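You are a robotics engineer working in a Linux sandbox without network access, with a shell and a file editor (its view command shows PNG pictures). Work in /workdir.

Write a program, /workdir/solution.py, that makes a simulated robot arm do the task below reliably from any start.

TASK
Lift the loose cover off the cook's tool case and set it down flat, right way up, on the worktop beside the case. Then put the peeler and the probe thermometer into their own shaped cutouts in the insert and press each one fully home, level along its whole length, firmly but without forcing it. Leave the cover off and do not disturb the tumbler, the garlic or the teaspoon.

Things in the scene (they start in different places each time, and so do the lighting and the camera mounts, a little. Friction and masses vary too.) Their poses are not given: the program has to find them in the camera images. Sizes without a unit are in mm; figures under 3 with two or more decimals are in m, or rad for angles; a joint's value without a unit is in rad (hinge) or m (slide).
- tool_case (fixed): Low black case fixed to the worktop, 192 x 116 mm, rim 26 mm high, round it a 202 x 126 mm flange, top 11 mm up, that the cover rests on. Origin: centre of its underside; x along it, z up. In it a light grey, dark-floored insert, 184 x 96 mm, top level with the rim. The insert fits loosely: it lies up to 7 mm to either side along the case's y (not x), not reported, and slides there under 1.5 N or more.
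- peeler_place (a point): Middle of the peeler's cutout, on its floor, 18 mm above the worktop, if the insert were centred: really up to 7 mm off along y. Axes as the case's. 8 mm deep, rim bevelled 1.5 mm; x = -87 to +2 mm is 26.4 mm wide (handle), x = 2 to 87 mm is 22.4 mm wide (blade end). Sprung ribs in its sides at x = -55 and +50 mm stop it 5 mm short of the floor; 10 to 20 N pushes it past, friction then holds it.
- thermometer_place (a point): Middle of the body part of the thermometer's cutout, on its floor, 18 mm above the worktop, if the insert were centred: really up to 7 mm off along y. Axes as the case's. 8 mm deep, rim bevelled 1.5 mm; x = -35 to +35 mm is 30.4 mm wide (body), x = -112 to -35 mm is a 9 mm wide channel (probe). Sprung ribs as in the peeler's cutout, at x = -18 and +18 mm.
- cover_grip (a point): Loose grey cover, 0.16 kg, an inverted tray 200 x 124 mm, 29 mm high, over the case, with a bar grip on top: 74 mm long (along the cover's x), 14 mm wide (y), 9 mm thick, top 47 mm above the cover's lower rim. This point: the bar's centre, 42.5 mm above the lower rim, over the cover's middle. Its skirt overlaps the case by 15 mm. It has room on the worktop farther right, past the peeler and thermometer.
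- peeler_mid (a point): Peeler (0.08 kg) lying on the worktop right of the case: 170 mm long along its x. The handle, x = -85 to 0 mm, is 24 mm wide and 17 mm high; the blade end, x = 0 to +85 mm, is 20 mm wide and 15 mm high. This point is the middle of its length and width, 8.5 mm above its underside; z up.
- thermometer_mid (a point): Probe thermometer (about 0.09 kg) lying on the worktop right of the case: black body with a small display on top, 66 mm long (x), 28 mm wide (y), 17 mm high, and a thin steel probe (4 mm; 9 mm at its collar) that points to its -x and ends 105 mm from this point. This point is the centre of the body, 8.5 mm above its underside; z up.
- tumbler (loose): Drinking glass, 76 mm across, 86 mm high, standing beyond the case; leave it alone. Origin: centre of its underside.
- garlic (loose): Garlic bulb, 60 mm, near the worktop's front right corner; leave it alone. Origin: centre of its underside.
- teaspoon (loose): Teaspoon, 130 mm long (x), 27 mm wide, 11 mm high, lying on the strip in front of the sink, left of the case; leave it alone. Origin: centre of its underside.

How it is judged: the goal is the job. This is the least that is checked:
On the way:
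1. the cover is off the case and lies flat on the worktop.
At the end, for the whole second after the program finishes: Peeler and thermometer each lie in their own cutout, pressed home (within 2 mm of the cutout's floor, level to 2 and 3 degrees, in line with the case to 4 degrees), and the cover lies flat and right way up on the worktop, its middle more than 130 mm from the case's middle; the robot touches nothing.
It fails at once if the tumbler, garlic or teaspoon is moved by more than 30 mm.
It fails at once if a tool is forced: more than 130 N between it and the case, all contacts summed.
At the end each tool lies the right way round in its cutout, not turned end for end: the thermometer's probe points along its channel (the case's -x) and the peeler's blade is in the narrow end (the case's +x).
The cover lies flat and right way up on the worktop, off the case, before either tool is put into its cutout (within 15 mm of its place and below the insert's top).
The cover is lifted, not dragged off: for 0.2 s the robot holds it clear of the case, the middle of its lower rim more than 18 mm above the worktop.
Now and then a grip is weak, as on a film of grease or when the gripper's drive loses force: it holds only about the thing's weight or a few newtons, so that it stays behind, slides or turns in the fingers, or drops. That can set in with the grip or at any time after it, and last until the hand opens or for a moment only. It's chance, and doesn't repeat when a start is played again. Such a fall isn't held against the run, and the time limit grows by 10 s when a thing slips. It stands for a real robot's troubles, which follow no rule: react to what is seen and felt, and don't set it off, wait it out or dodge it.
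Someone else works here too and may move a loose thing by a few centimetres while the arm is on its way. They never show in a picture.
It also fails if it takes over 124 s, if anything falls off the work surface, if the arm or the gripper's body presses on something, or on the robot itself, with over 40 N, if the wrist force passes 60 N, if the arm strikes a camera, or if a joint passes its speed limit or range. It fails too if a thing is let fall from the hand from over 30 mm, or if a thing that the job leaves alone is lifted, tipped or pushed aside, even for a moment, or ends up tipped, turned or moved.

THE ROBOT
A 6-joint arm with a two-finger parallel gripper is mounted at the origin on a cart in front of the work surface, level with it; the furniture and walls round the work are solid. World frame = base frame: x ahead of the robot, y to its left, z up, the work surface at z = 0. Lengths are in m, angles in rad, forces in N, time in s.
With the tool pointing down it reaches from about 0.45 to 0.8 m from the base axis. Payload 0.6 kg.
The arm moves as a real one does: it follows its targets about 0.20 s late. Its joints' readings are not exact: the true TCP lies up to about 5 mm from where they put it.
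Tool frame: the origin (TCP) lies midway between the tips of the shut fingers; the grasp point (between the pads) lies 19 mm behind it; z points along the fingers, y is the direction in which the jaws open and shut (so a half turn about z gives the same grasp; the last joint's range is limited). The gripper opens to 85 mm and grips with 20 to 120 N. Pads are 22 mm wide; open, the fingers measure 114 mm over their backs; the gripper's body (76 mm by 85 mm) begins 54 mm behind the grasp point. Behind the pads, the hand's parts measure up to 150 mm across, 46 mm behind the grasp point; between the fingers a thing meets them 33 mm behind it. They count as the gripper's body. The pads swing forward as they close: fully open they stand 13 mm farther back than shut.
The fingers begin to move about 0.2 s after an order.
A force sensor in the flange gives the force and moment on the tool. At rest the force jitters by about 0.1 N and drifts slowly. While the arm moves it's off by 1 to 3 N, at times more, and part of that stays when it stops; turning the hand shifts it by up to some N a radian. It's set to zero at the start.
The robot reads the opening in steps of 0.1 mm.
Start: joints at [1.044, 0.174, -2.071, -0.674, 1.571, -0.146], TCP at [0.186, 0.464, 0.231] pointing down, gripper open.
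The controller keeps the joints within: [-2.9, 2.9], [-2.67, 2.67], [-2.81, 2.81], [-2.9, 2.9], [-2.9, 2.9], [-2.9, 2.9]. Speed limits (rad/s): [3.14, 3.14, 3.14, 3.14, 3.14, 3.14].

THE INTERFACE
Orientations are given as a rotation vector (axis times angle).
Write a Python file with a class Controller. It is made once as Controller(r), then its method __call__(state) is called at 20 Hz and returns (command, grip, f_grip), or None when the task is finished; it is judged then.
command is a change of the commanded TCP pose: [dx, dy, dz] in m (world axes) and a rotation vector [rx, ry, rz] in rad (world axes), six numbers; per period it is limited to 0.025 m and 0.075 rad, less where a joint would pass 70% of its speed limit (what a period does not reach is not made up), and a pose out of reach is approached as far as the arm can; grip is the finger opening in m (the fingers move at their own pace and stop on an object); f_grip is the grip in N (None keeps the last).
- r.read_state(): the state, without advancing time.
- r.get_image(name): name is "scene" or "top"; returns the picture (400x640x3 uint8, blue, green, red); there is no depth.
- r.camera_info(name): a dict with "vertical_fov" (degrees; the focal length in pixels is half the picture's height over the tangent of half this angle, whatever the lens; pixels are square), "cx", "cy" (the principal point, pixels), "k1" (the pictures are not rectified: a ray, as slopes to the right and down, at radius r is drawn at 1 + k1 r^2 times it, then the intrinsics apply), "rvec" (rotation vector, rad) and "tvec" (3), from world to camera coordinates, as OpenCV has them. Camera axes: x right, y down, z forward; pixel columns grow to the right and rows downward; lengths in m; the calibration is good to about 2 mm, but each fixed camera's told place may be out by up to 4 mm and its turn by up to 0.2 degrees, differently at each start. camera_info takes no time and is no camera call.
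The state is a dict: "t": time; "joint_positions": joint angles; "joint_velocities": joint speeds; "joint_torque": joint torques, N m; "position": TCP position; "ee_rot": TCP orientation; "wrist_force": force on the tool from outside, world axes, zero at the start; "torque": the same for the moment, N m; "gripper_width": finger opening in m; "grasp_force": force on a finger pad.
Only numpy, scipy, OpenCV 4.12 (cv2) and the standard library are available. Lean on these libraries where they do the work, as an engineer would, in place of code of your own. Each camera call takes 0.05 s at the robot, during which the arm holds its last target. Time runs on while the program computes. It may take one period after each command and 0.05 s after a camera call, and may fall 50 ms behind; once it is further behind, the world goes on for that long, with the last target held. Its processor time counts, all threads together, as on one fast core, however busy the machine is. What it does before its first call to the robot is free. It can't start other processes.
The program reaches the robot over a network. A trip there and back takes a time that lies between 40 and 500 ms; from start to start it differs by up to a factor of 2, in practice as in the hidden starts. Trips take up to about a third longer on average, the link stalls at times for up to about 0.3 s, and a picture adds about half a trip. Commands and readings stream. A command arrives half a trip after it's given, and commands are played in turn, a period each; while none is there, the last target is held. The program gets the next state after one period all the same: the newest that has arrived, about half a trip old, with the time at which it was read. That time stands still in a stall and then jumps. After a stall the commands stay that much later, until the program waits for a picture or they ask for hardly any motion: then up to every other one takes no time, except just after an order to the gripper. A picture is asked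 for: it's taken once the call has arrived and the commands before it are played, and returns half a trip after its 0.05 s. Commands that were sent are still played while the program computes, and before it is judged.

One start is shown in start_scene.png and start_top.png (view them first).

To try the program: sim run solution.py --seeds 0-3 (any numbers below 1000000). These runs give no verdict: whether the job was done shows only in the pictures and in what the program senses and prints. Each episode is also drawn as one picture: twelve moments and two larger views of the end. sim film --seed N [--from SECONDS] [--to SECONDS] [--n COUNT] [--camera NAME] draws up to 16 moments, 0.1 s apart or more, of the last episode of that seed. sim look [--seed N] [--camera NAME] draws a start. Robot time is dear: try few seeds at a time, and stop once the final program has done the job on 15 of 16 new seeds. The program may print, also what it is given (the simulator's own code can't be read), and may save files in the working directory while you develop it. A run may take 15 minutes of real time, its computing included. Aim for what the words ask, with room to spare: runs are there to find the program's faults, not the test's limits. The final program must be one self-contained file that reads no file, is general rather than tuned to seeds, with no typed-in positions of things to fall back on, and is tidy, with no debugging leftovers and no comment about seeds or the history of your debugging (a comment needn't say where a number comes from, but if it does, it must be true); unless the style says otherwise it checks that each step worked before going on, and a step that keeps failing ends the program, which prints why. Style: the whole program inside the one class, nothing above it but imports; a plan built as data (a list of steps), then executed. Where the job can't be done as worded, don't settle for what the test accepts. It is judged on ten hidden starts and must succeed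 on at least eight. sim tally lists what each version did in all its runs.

View /workdir/start_scene.png

View /workdir/start_top.png

```bash
cd /workdir; ls -la; sim --help; sim run --help; sim look --help; sim film --help; nproc; python3 -c "import cv2,scipy,sys;print(cv2.__version__,scipy.__version__,sys.version)"
```

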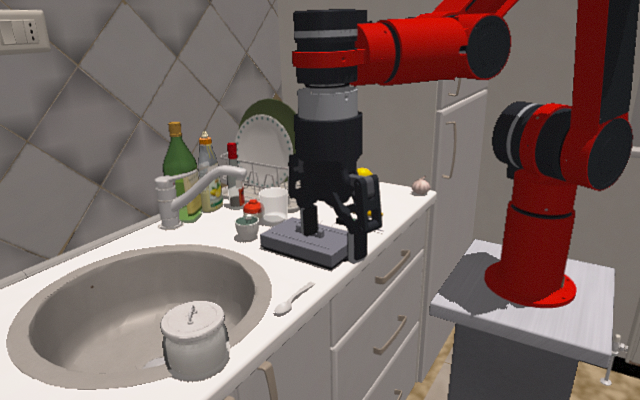

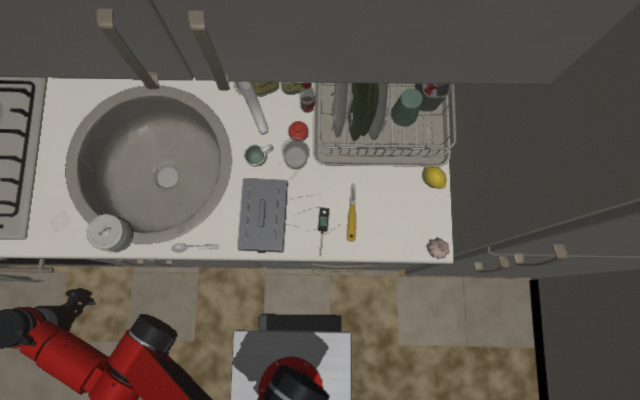

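```text
total 704
drwxr-xr-x  3 agent agent   4096 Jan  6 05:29 .
drwxr-xr-x 23 root  root    4096 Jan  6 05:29 ..
drwxr-xr-x  2 agent agent   4096 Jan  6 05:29 pics
-rw-r--r--  1 agent agent 377382 Jan  1  1970 start_scene.png
-rw-r--r--  1 agent agent 326742 Jan  1  1970 start_top.png
usage: sim [-h] {run,look,film,tally} ...

positional arguments:
  {run,look,film,tally}

options:
  -h, --help            show this help message and exit
usage: sim run [-h] [--seeds SEEDS] [--film] program

positional arguments:
  program

options:
  -h, --help     show this help message and exit
  --seeds SEEDS
  --film
usage: sim look [-h] [--seed SEED] [--camera CAMERA]

options:
  -h, --help       show this help message and exit
  --seed SEED
  --camera CAMERA
usage: sim film [-h] [--seed SEED] [--from START] [--to STOP] [--n N]
                [--camera CAMERA]

options:
  -h, --help       show this help message and exit
  --seed SEED
  --from START
  --to STOP
  --n N
  --camera CAMERA
4
4.12.0 1.16.1 3.13.15 (main, Aug  5 2026, 12:25:43) [GCC 15.3.0]
```

```bash
cd /workdir; mkdir -p d; cat > probe.py <<'E'
import numpy as np, cv2, pickle, time, os
class Controller:
    def __init__(s,r):
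        s.r=r; s.n=0
    def __call__(s,st):
        r=s.r
        k=len([f for f in os.listdir('d') if f.endswith('.pkl')])
        d={'st':st}
        for c in('top','scene'):
            d[c]=r.get_image(c); d[c+'_i']=r.camera_info(c); print(d[c+'_i'], r.read_state()['t'])
        d['top2']=r.get_image('top')
        print(st)
        pickle.dump(d,open(f'd/p{k}.pkl','wb'))
        return None
E
sim run probe.py --seeds 0-5; ls d pics
```

```text
seed 0: ran (2.74 s)
  peaks (forces smoothed over 0.04 s; joint_speed as a share of its limit): {'wrist_N': 0.05, 'joint_speed': 0.0}
  printed:
    {'vertical_fov': 45.14051260079538, 'cx': 311.04085396869226, 'cy': 200.67428699684962, 'k1': 0.04012576984961311, 'rvec': array([ 2.12363116, -2.1146273 ,  0.21114393]), 'tvec': array([-0.02690323,  0.51665751,  1.27560179])} 0.35
    {'vertical_fov': 47.47068067252509, 'cx': 320.2014490752388, 'cy': 197.90826430425128, 'k1': -0.03808696344783509, 'rvec': array([ 0.6109031 , -2.25677305,  1.56312435]), 'tvec': array([0.38515894, 0.14850368, 0.90128593])} 0.8333
    {'t': 0.0, 'joint_positions': array([ 1.04371069,  0.17371667, -2.080053  , -0.6685684 ,  1.57081717,
           -0.1462031 ]), 'joint_velocities': array([ 0.00130258, -0.00097737, -0.00088107, -0.00099176, -0.0010109 ,
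            0.00017986]), 'joint_torque': array([-1.79457385e-02, -2.42956180e+01,  1.57494694e+01, -4.66514813e+00,
           -6.61805311e-03,  5.68157739e-03]), 'position': array([0.18375773, 0.45965151, 0.22623643]), 'ee_rot': array([ 2.59735219,  1.7560767 , -0.02035609]), 'wrist_force': array([0., 0., 0.]), 'torque': array([-6.06161435e-05, -8.52888504e-04,  5.15921126e-04]), 'grasp_force': 0.0, 'gripper_width': 0.085342}
seed 1: ran (3.06 s)
  peaks (forces smoothed over 0.04 s; joint_speed as a share of its limit): {'wrist_N': 0.05, 'joint_speed': 0.0}
  printed:
    {'vertical_fov': 45.14051260079538, 'cx': 311.04085396869226, 'cy': 200.67428699684962, 'k1': 0.04012576984961311, 'rvec': array([ 2.11446897, -2.15439789,  0.19068065]), 'tvec': array([-0.03527826,  0.4875553 ,  1.28446522])} 0.3917
    {'vertical_fov': 47.47068067252509, 'cx': 320.2014490752388, 'cy': 197.90826430425128, 'k1': -0.03808696344783509, 'rvec': array([ 0.6672717 , -2.245003  ,  1.55402008]), 'tvec': array([0.42595609, 0.15674429, 0.89986082])} 0.9833
    {'t': 0.0, 'joint_positions': array([ 1.04371206,  0.17371792, -2.08005491, -0.66856977,  1.57081756,
           -0.14619947]), 'joint_velocities': array([ 0.00030704, -0.00027558, -0.00066874, -0.00045252,  0.00175937,
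            0.001436  ]), 'joint_torque': array([-1.48543808e-02, -2.43143114e+01,  1.57565250e+01, -4.66303108e+00,
            9.13481762e-03,  1.32545582e-02]), 'position': array([0.18375674, 0.45965132, 0.22623528]), 'ee_rot': array([ 2.59735378,  1.7560735 , -0.02035887]), 'wrist_force': array([0., 0., 0.]), 'torque': array([0.00988546, 0.00658993, 0.00372495]), 'grasp_force': 0.0, 'gripper_width': 0.085342}
seed 2: ran (3.09 s)
  peaks (forces smoothed over 0.04 s; joint_speed as a share of its limit): {'wrist_N': 0.05, 'joint_speed': 0.0}
  printed:
    {'vertical_fov': 45.14051260079538, 'cx': 311.04085396869226, 'cy': 200.67428699684962, 'k1': 0.04012576984961311, 'rvec': array([ 2.08776902, -2.15005699,  0.19707208]), 'tvec': array([-0.02260046,  0.50163816,  1.30456958])} 0.4
    {'vertical_fov': 47.47068067252509, 'cx': 320.2014490752388, 'cy': 197.90826430425128, 'k1': -0.03808696344783509, 'rvec': array([ 0.66488307, -2.25654724,  1.55990315]), 'tvec': array([0.38801581, 0.16277039, 0.90162641])} 1.025
    {'t': 0.0, 'joint_positions': array([ 1.04371391,  0.17371797, -2.08005403, -0.66856853,  1.57081606,
           -0.14619837]), 'joint_velocities': array([ 0.00012751, -0.00117442,  0.00147609,  0.00012682,  0.0010618 ,
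           -0.00087871]), 'joint_torque': array([-1.78945269e-02, -2.43268773e+01,  1.57489123e+01, -4.66543232e+00,
           -5.32453110e-03, -1.02893576e-02]), 'position': array([0.18375623, 0.45965155, 0.22623538]), 'ee_rot': array([ 2.59735184,  1.75607362, -0.0203584 ]), 'wrist_force': array([0., 0., 0.]), 'torque': array([-0.00015175,  0.00143614,  0.00108299]), 'grasp_force': 0.0, 'gripper_width': 0.085342}
seed 3: ran (2.46 s)
  peaks (forces smoothed over 0.04 s; joint_speed as a share of its limit): {'wrist_N': 0.05, 'joint_speed': 0.0}
  printed:
    {'vertical_fov': 45.14051260079538, 'cx': 311.04085396869226, 'cy': 200.67428699684962, 'k1': 0.04012576984961311, 'rvec': array([ 2.11173384, -2.13923788,  0.18523936]), 'tvec': array([-0.02929674,  0.50032132,  1.3030462 ])} 0.275
    {'vertical_fov': 47.47068067252509, 'cx': 320.2014490752388, 'cy': 197.90826430425128, 'k1': -0.03808696344783509, 'rvec': array([ 0.69009406, -2.2470043 ,  1.57566283]), 'tvec': array([0.40069494, 0.18060107, 0.90484455])} 0.6583
    {'t': 0.0, 'joint_positions': array([ 1.04371258,  0.17371772, -2.0800554 , -0.66856869,  1.5708194 ,
           -0.14620019]), 'joint_velocities': array([-1.09574969e-04,  1.89935461e-04,  7.18159102e-04,  4.13392433e-04,
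           -9.49098907e-05, -5.40634827e-04]), 'joint_torque': array([-2.98259096e-02, -2.43479893e+01,  1.57457008e+01, -4.64943904e+00,
            1.40248863e-03, -2.06495564e-03]), 'position': array([0.18375591, 0.45965125, 0.22623495]), 'ee_rot': array([ 2.59735357,  1.75607568, -0.02036207]), 'wrist_force': array([0., 0., 0.]), 'torque': array([-0.00778228,  0.00121892,  0.00593263]), 'grasp_force': 0.0, 'gripper_width': 0.085342}
seed 4: ran (2.88 s)
  peaks (forces smoothed over 0.04 s; joint_speed as a share of its limit): {'wrist_N': 0.05, 'joint_speed': 0.0}
  printed:
    {'vertical_fov': 45.14051260079538, 'cx': 311.04085396869226, 'cy': 200.67428699684962, 'k1': 0.04012576984961311, 'rvec': array([ 2.03762213, -2.19539699,  0.21273965]), 'tvec': array([-0.00854835,  0.52382574,  1.26828909])} 0.375
    {'vertical_fov': 47.47068067252509, 'cx': 320.2014490752388, 'cy': 197.90826430425128, 'k1': -0.03808696344783509, 'rvec': array([ 0.66901253, -2.26640766,  1.55414961]), 'tvec': array([0.41044102, 0.16535251, 0.91902966])} 0.9083
    {'t': 0.0, 'joint_positions': array([ 1.04371238,  0.17371798, -2.08005442, -0.66856759,  1.57081784,
           -0.14620029]), 'joint_velocities': array([ 0.00042533, -0.00018846,  0.00015113, -0.00103521, -0.00047497,
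            0.00052231]), 'joint_torque': array([-2.03806349e-02, -2.43379380e+01,  1.57456369e+01, -4.65977912e+00,
           -1.80734076e-02, -7.82156702e-03]), 'position': array([0.18375637, 0.45965115, 0.22623501]), 'ee_rot': array([ 2.59735235,  1.75607469, -0.02036153]), 'wrist_force': array([0., 0., 0.]), 'torque': array([ 0.00138052, -0.00258202,  0.0120826 ]), 'grasp_force': 0.0, 'gripper_width': 0.085342}
seed 5: ran (2.68 s)
  peaks (forces smoothed over 0.04 s; joint_speed as a share of its limit): {'wrist_N': 0.05, 'joint_speed': 0.0}
  printed:
    {'vertical_fov': 45.14051260079538, 'cx': 311.04085396869226, 'cy': 200.67428699684962, 'k1': 0.04012576984961311, 'rvec': array([ 2.07537099, -2.15313977,  0.21589991]), 'tvec': array([-0.02152928,  0.50949979,  1.29999635])} 0.325
    {'vertical_fov': 47.47068067252509, 'cx': 320.2014490752388, 'cy': 197.90826430425128, 'k1': -0.03808696344783509, 'rvec': array([ 0.65171906, -2.21503221,  1.57795038]), 'tvec': array([0.42730649, 0.17361352, 0.9042413 ])} 0.7667
    {'t': 0.0, 'joint_positions': array([ 1.04371268,  0.17371653, -2.08005477, -0.66857078,  1.5708181 ,
           -0.14620201]), 'joint_velocities': array([ 0.00097387,  0.00098999, -0.00014125, -0.00167752,  0.00063318,
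            0.00015722]), 'joint_torque': array([-1.89705601e-02, -2.43640654e+01,  1.57313584e+01, -4.65320864e+00,
           -2.18995118e-02,  6.61619154e-03]), 'position': array([0.18375654, 0.45965183, 0.22623623]), 'ee_rot': array([ 2.59735236,  1.75607851, -0.02035567]), 'wrist_force': array([0., 0., 0.]), 'torque': array([-0.01162818, -0.00408976, -0.00099205]), 'grasp_force': 0.0, 'gripper_width': 0.085342}
6 run
d:
p0.pkl
p1.pkl

pics:
```

```bash
cd /workdir; rm d/*; sed -i "s|k=len.*|k=int(abs(r.camera_info('top')['tvec'][0])*1e6)|; s|; print(d\[c+'_i'\].*||; /print(st)/d" probe.py; sed -i "s|        return None|        print(k); return None|" probe.py; sim run probe.py --seeds 0-11 | grep -v peaks | tr -d '\n'; ls d pics
cat > cam.py <<'E'
import numpy as np, cv2, pickle, glob
def KD(i):
    f=200/np.tan(np.radians(i['vertical_fov'])/2)
    return np.array([[f,0,i['cx']],[0,f,i['cy']],[0,0,1]]),np.array([i['k1'],0,0,0.])
def proj(i,P):
    K,D=KD(i); return cv2.projectPoints(np.asarray(P,float).reshape(-1,3),i['rvec'],i['tvec'],K,D)[0].reshape(-1,2)
def ortho(img,i,z,x0=.38,x1=.78,y0=-.45,y1=.25,res=.001):
    xs=np.arange(x1,x0,-res); ys=np.arange(y1,y0,-res)
    X,Y=np.meshgrid(xs,ys,indexing='ij')
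    uv=proj(i,np.stack([X,Y,X*0+z],-1)).reshape(*X.shape,2).astype('f')
    return cv2.remap(img,uv[...,0],uv[...,1],cv2.INTER_CUBIC)
def cpos(i): return -cv2.Rodrigues(i['rvec'])[0].T@i['tvec']
E
python3 -c "
from cam import *
ims=[]
for f in sorted(glob.glob('d/p*.pkl')):
    d=pickle.load(open(f,'rb')); print(f,cpos(d['top_i']),cpos(d['scene_i']),np.std(d['top'].astype(float)-d['top2']))
    ims.append(ortho(d['top'],d['top_i'],0))
cv2.imwrite('o.png',np.vstack([np.hstack(ims[k:k+3]) for k in range(0,12,3)]))
"
```

View /workdir/o.png

```text
seed 0: ran (2.74 s)  printed:    26903seed 1: ran (3.06 s)  printed:    35278seed 2: ran (3.09 s)  printed:    22600seed 3: ran (2.46 s)  printed:    29296seed 4: ran (2.88 s)  printed:    8548seed 5: ran (2.68 s)  printed:    21529seed 6: ran (2.47 s)  printed:    57320seed 7: ran (2.87 s)  printed:    52747seed 8: ran (3.22 s)  printed:    4761seed 9: ran (2.94 s)  printed:    63076seed 10: ran (2.42 s)  printed:    44525seed 11: ran (2.96 s)  printed:    4334812 rund:
p21529.pkl
p22600.pkl
p26903.pkl
p29296.pkl
p35278.pkl
p43348.pkl
p44525.pkl
p4761.pkl
p52747.pkl
p57320.pkl
p63076.pkl
p8548.pkl

pics:
d/p21529.pkl [ 0.23565397 -0.03478389  1.37597287] [-0.08683332  0.89974321  0.46185165] 1.7012464943087227
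d/p22600.pkl [ 0.24460189 -0.040396    1.3757149 ] [-0.09680574  0.87143627  0.47032769] 1.708969792009209
d/p26903.pkl [ 0.25783346 -0.02238233  1.3519762 ] [-0.09278168  0.8733477   0.45975259] 1.6560015246967335
d/p29296.pkl [ 0.26008492 -0.04094663  1.37105373] [-0.08790353  0.88266071  0.47444692] 1.7112978289782101
d/p35278.pkl [ 0.26008325 -0.03382789  1.34908043] [-0.07747581  0.89114834  0.46433716] 1.7093839367191734
d/p43348.pkl [ 0.23766265 -0.03622122  1.34619244] [-0.10511377  0.89655062  0.48219563] 1.6801276397531715
d/p44525.pkl [ 0.24811415 -0.03731415  1.37903813] [-0.10591939  0.89268918  0.45916559] 1.5850025252660722
d/p4761.pkl [ 0.23456983 -0.02737636  1.36586583] [-0.10880421  0.89161272  0.48124571] 1.6442534715586399
d/p52747.pkl [ 0.26190603 -0.02384528  1.34528378] [-0.10617686  0.87836481  0.45796439] 1.7961815776759986
d/p57320.pkl [ 0.24431841 -0.0540068   1.37544038] [-0.07552615  0.89953601  0.4853861 ] 1.7140612794814067
d/p63076.pkl [ 0.23198917 -0.0406901   1.37194661] [-0.09502062  0.90443767  0.46127458] 1.6724566031626293
d/p8548.pkl [ 0.26186318 -0.03533079  1.3465523 ] [-0.08120166  0.89407657  0.48420263] 1.6232033067414189
```

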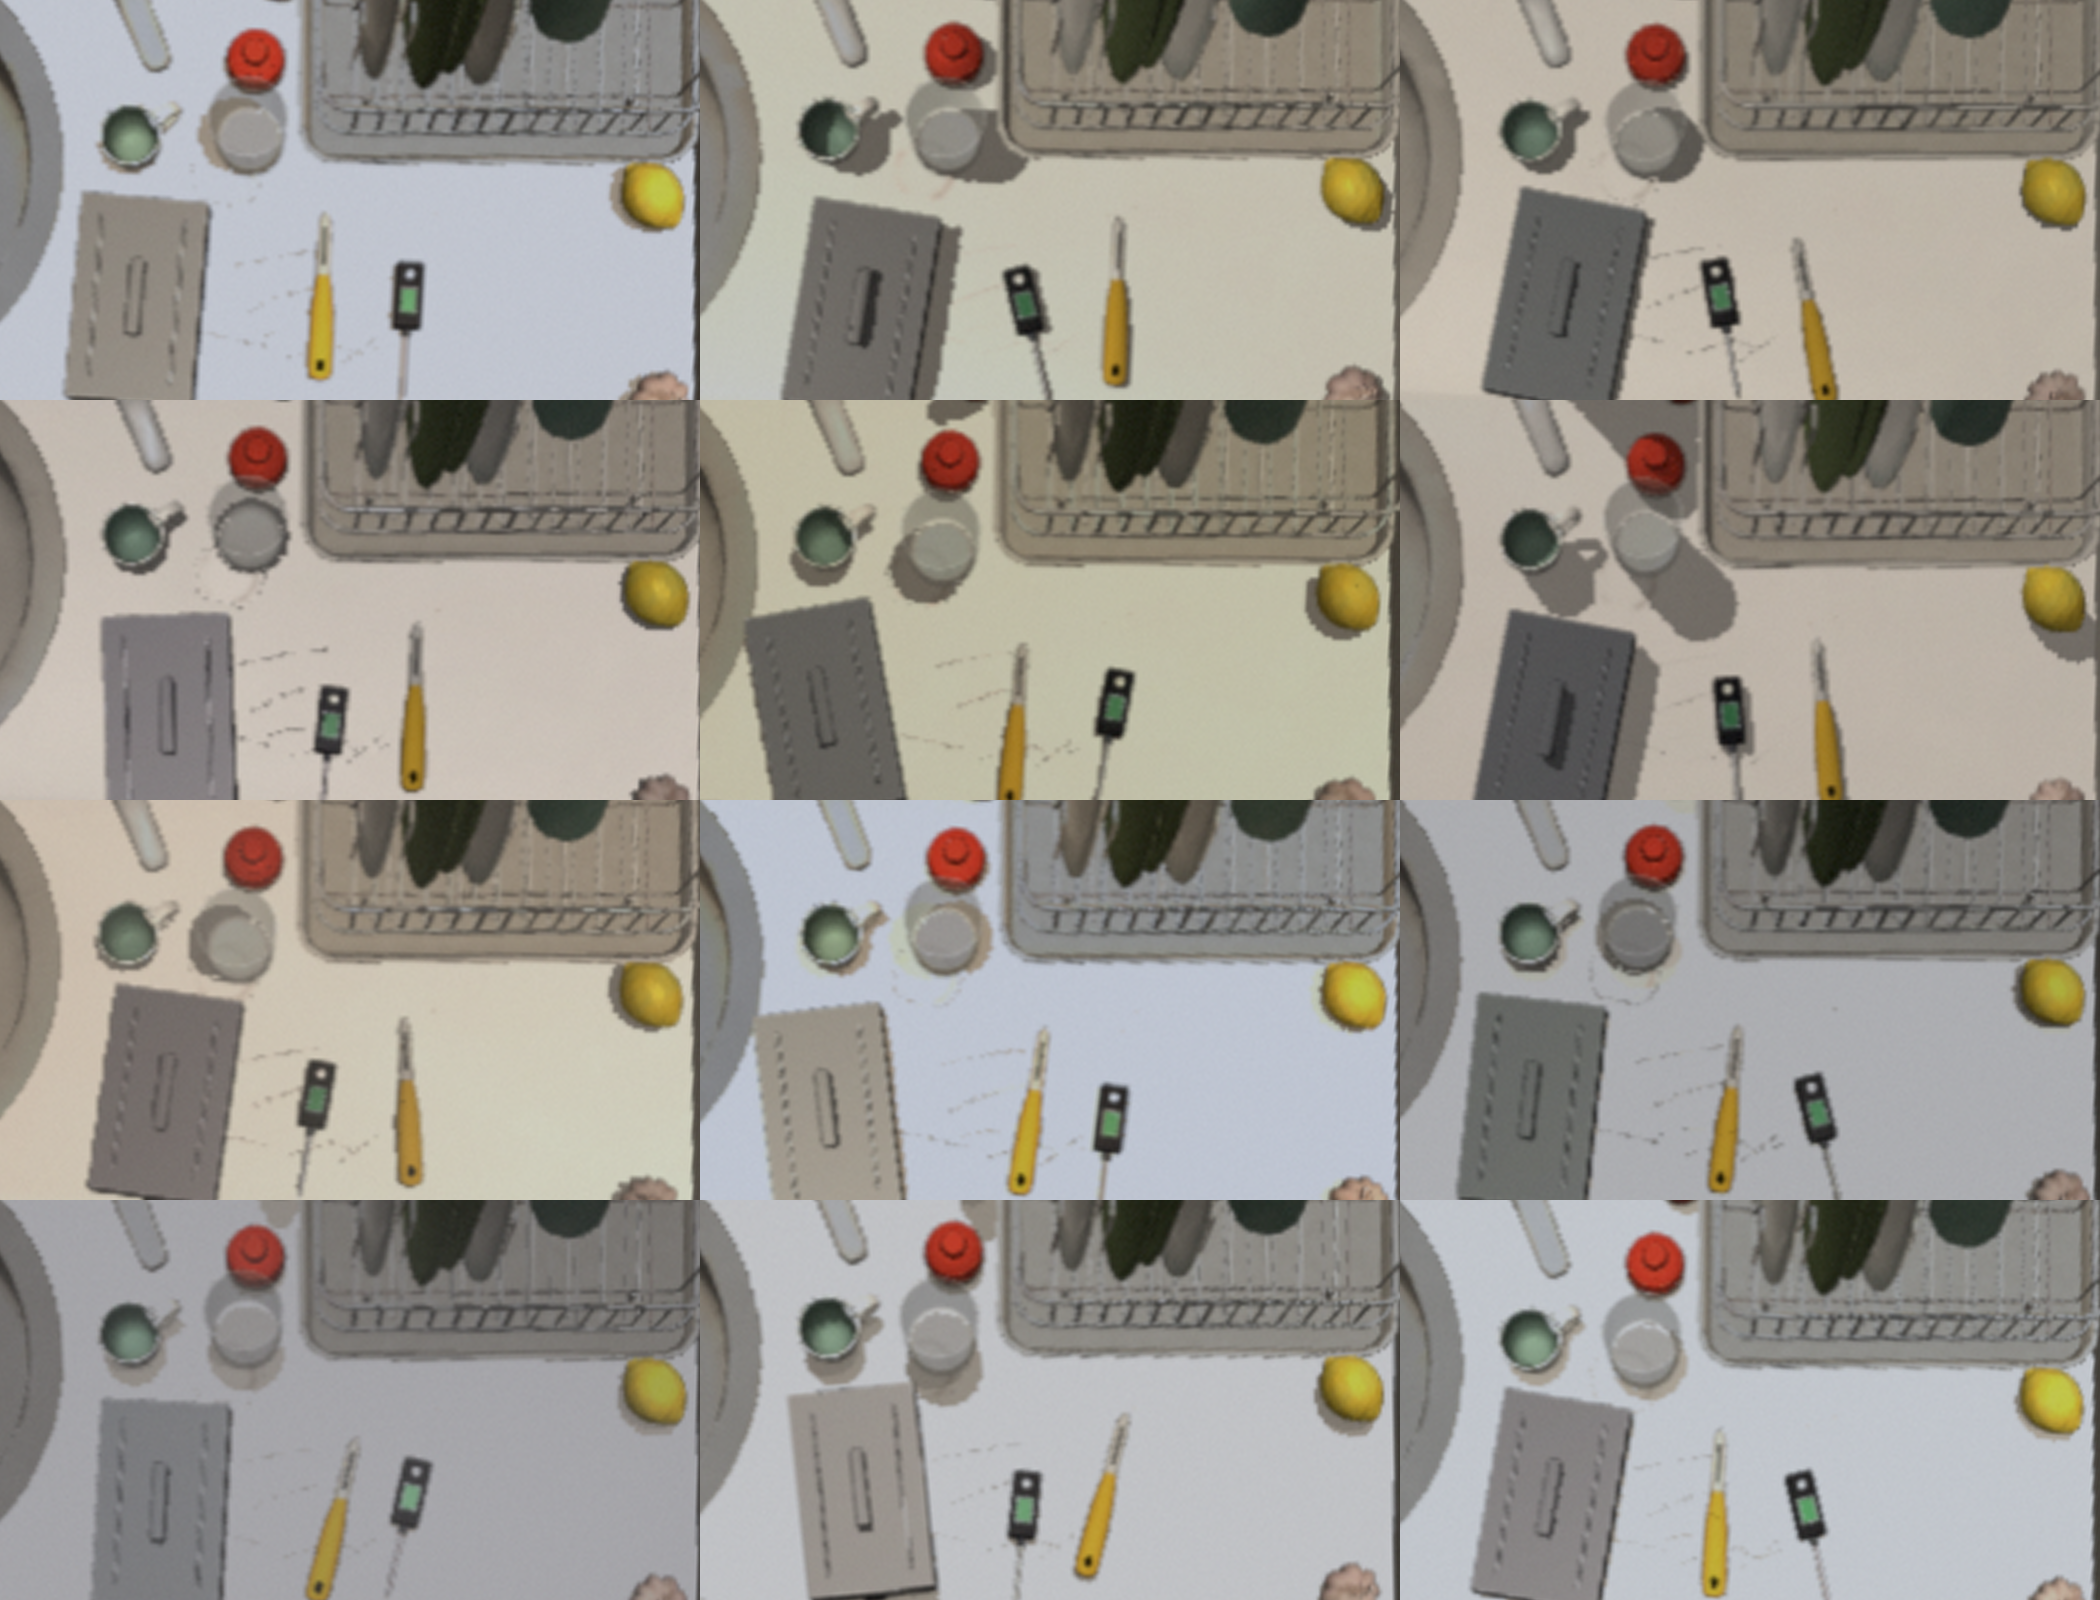

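```bash
cd /workdir; python3 -c "
from cam import *
ims=[];sc=[]
for f in sorted(glob.glob('d/p*.pkl'))[:4]:
    d=pickle.load(open(f,'rb'))
    u,v=proj(d['top_i'],[.48,-.13,0])[0].astype(int)
    ims.append(cv2.resize(d['top'][v-65:v+55,u-130:u+130],None,fx=4,fy=4,interpolation=cv2.INTER_NEAREST))
    u,v=proj(d['scene_i'],[.48,0,0])[0].astype(int)
    sc.append(cv2.resize(d['scene'][v-65:v+55,u-130:u+130],None,fx=4,fy=4,interpolation=cv2.INTER_NEAREST))
cv2.imwrite('o.png',np.hstack([np.vstack(ims),np.vstack(sc)]))
"
```

View /workdir/o.png

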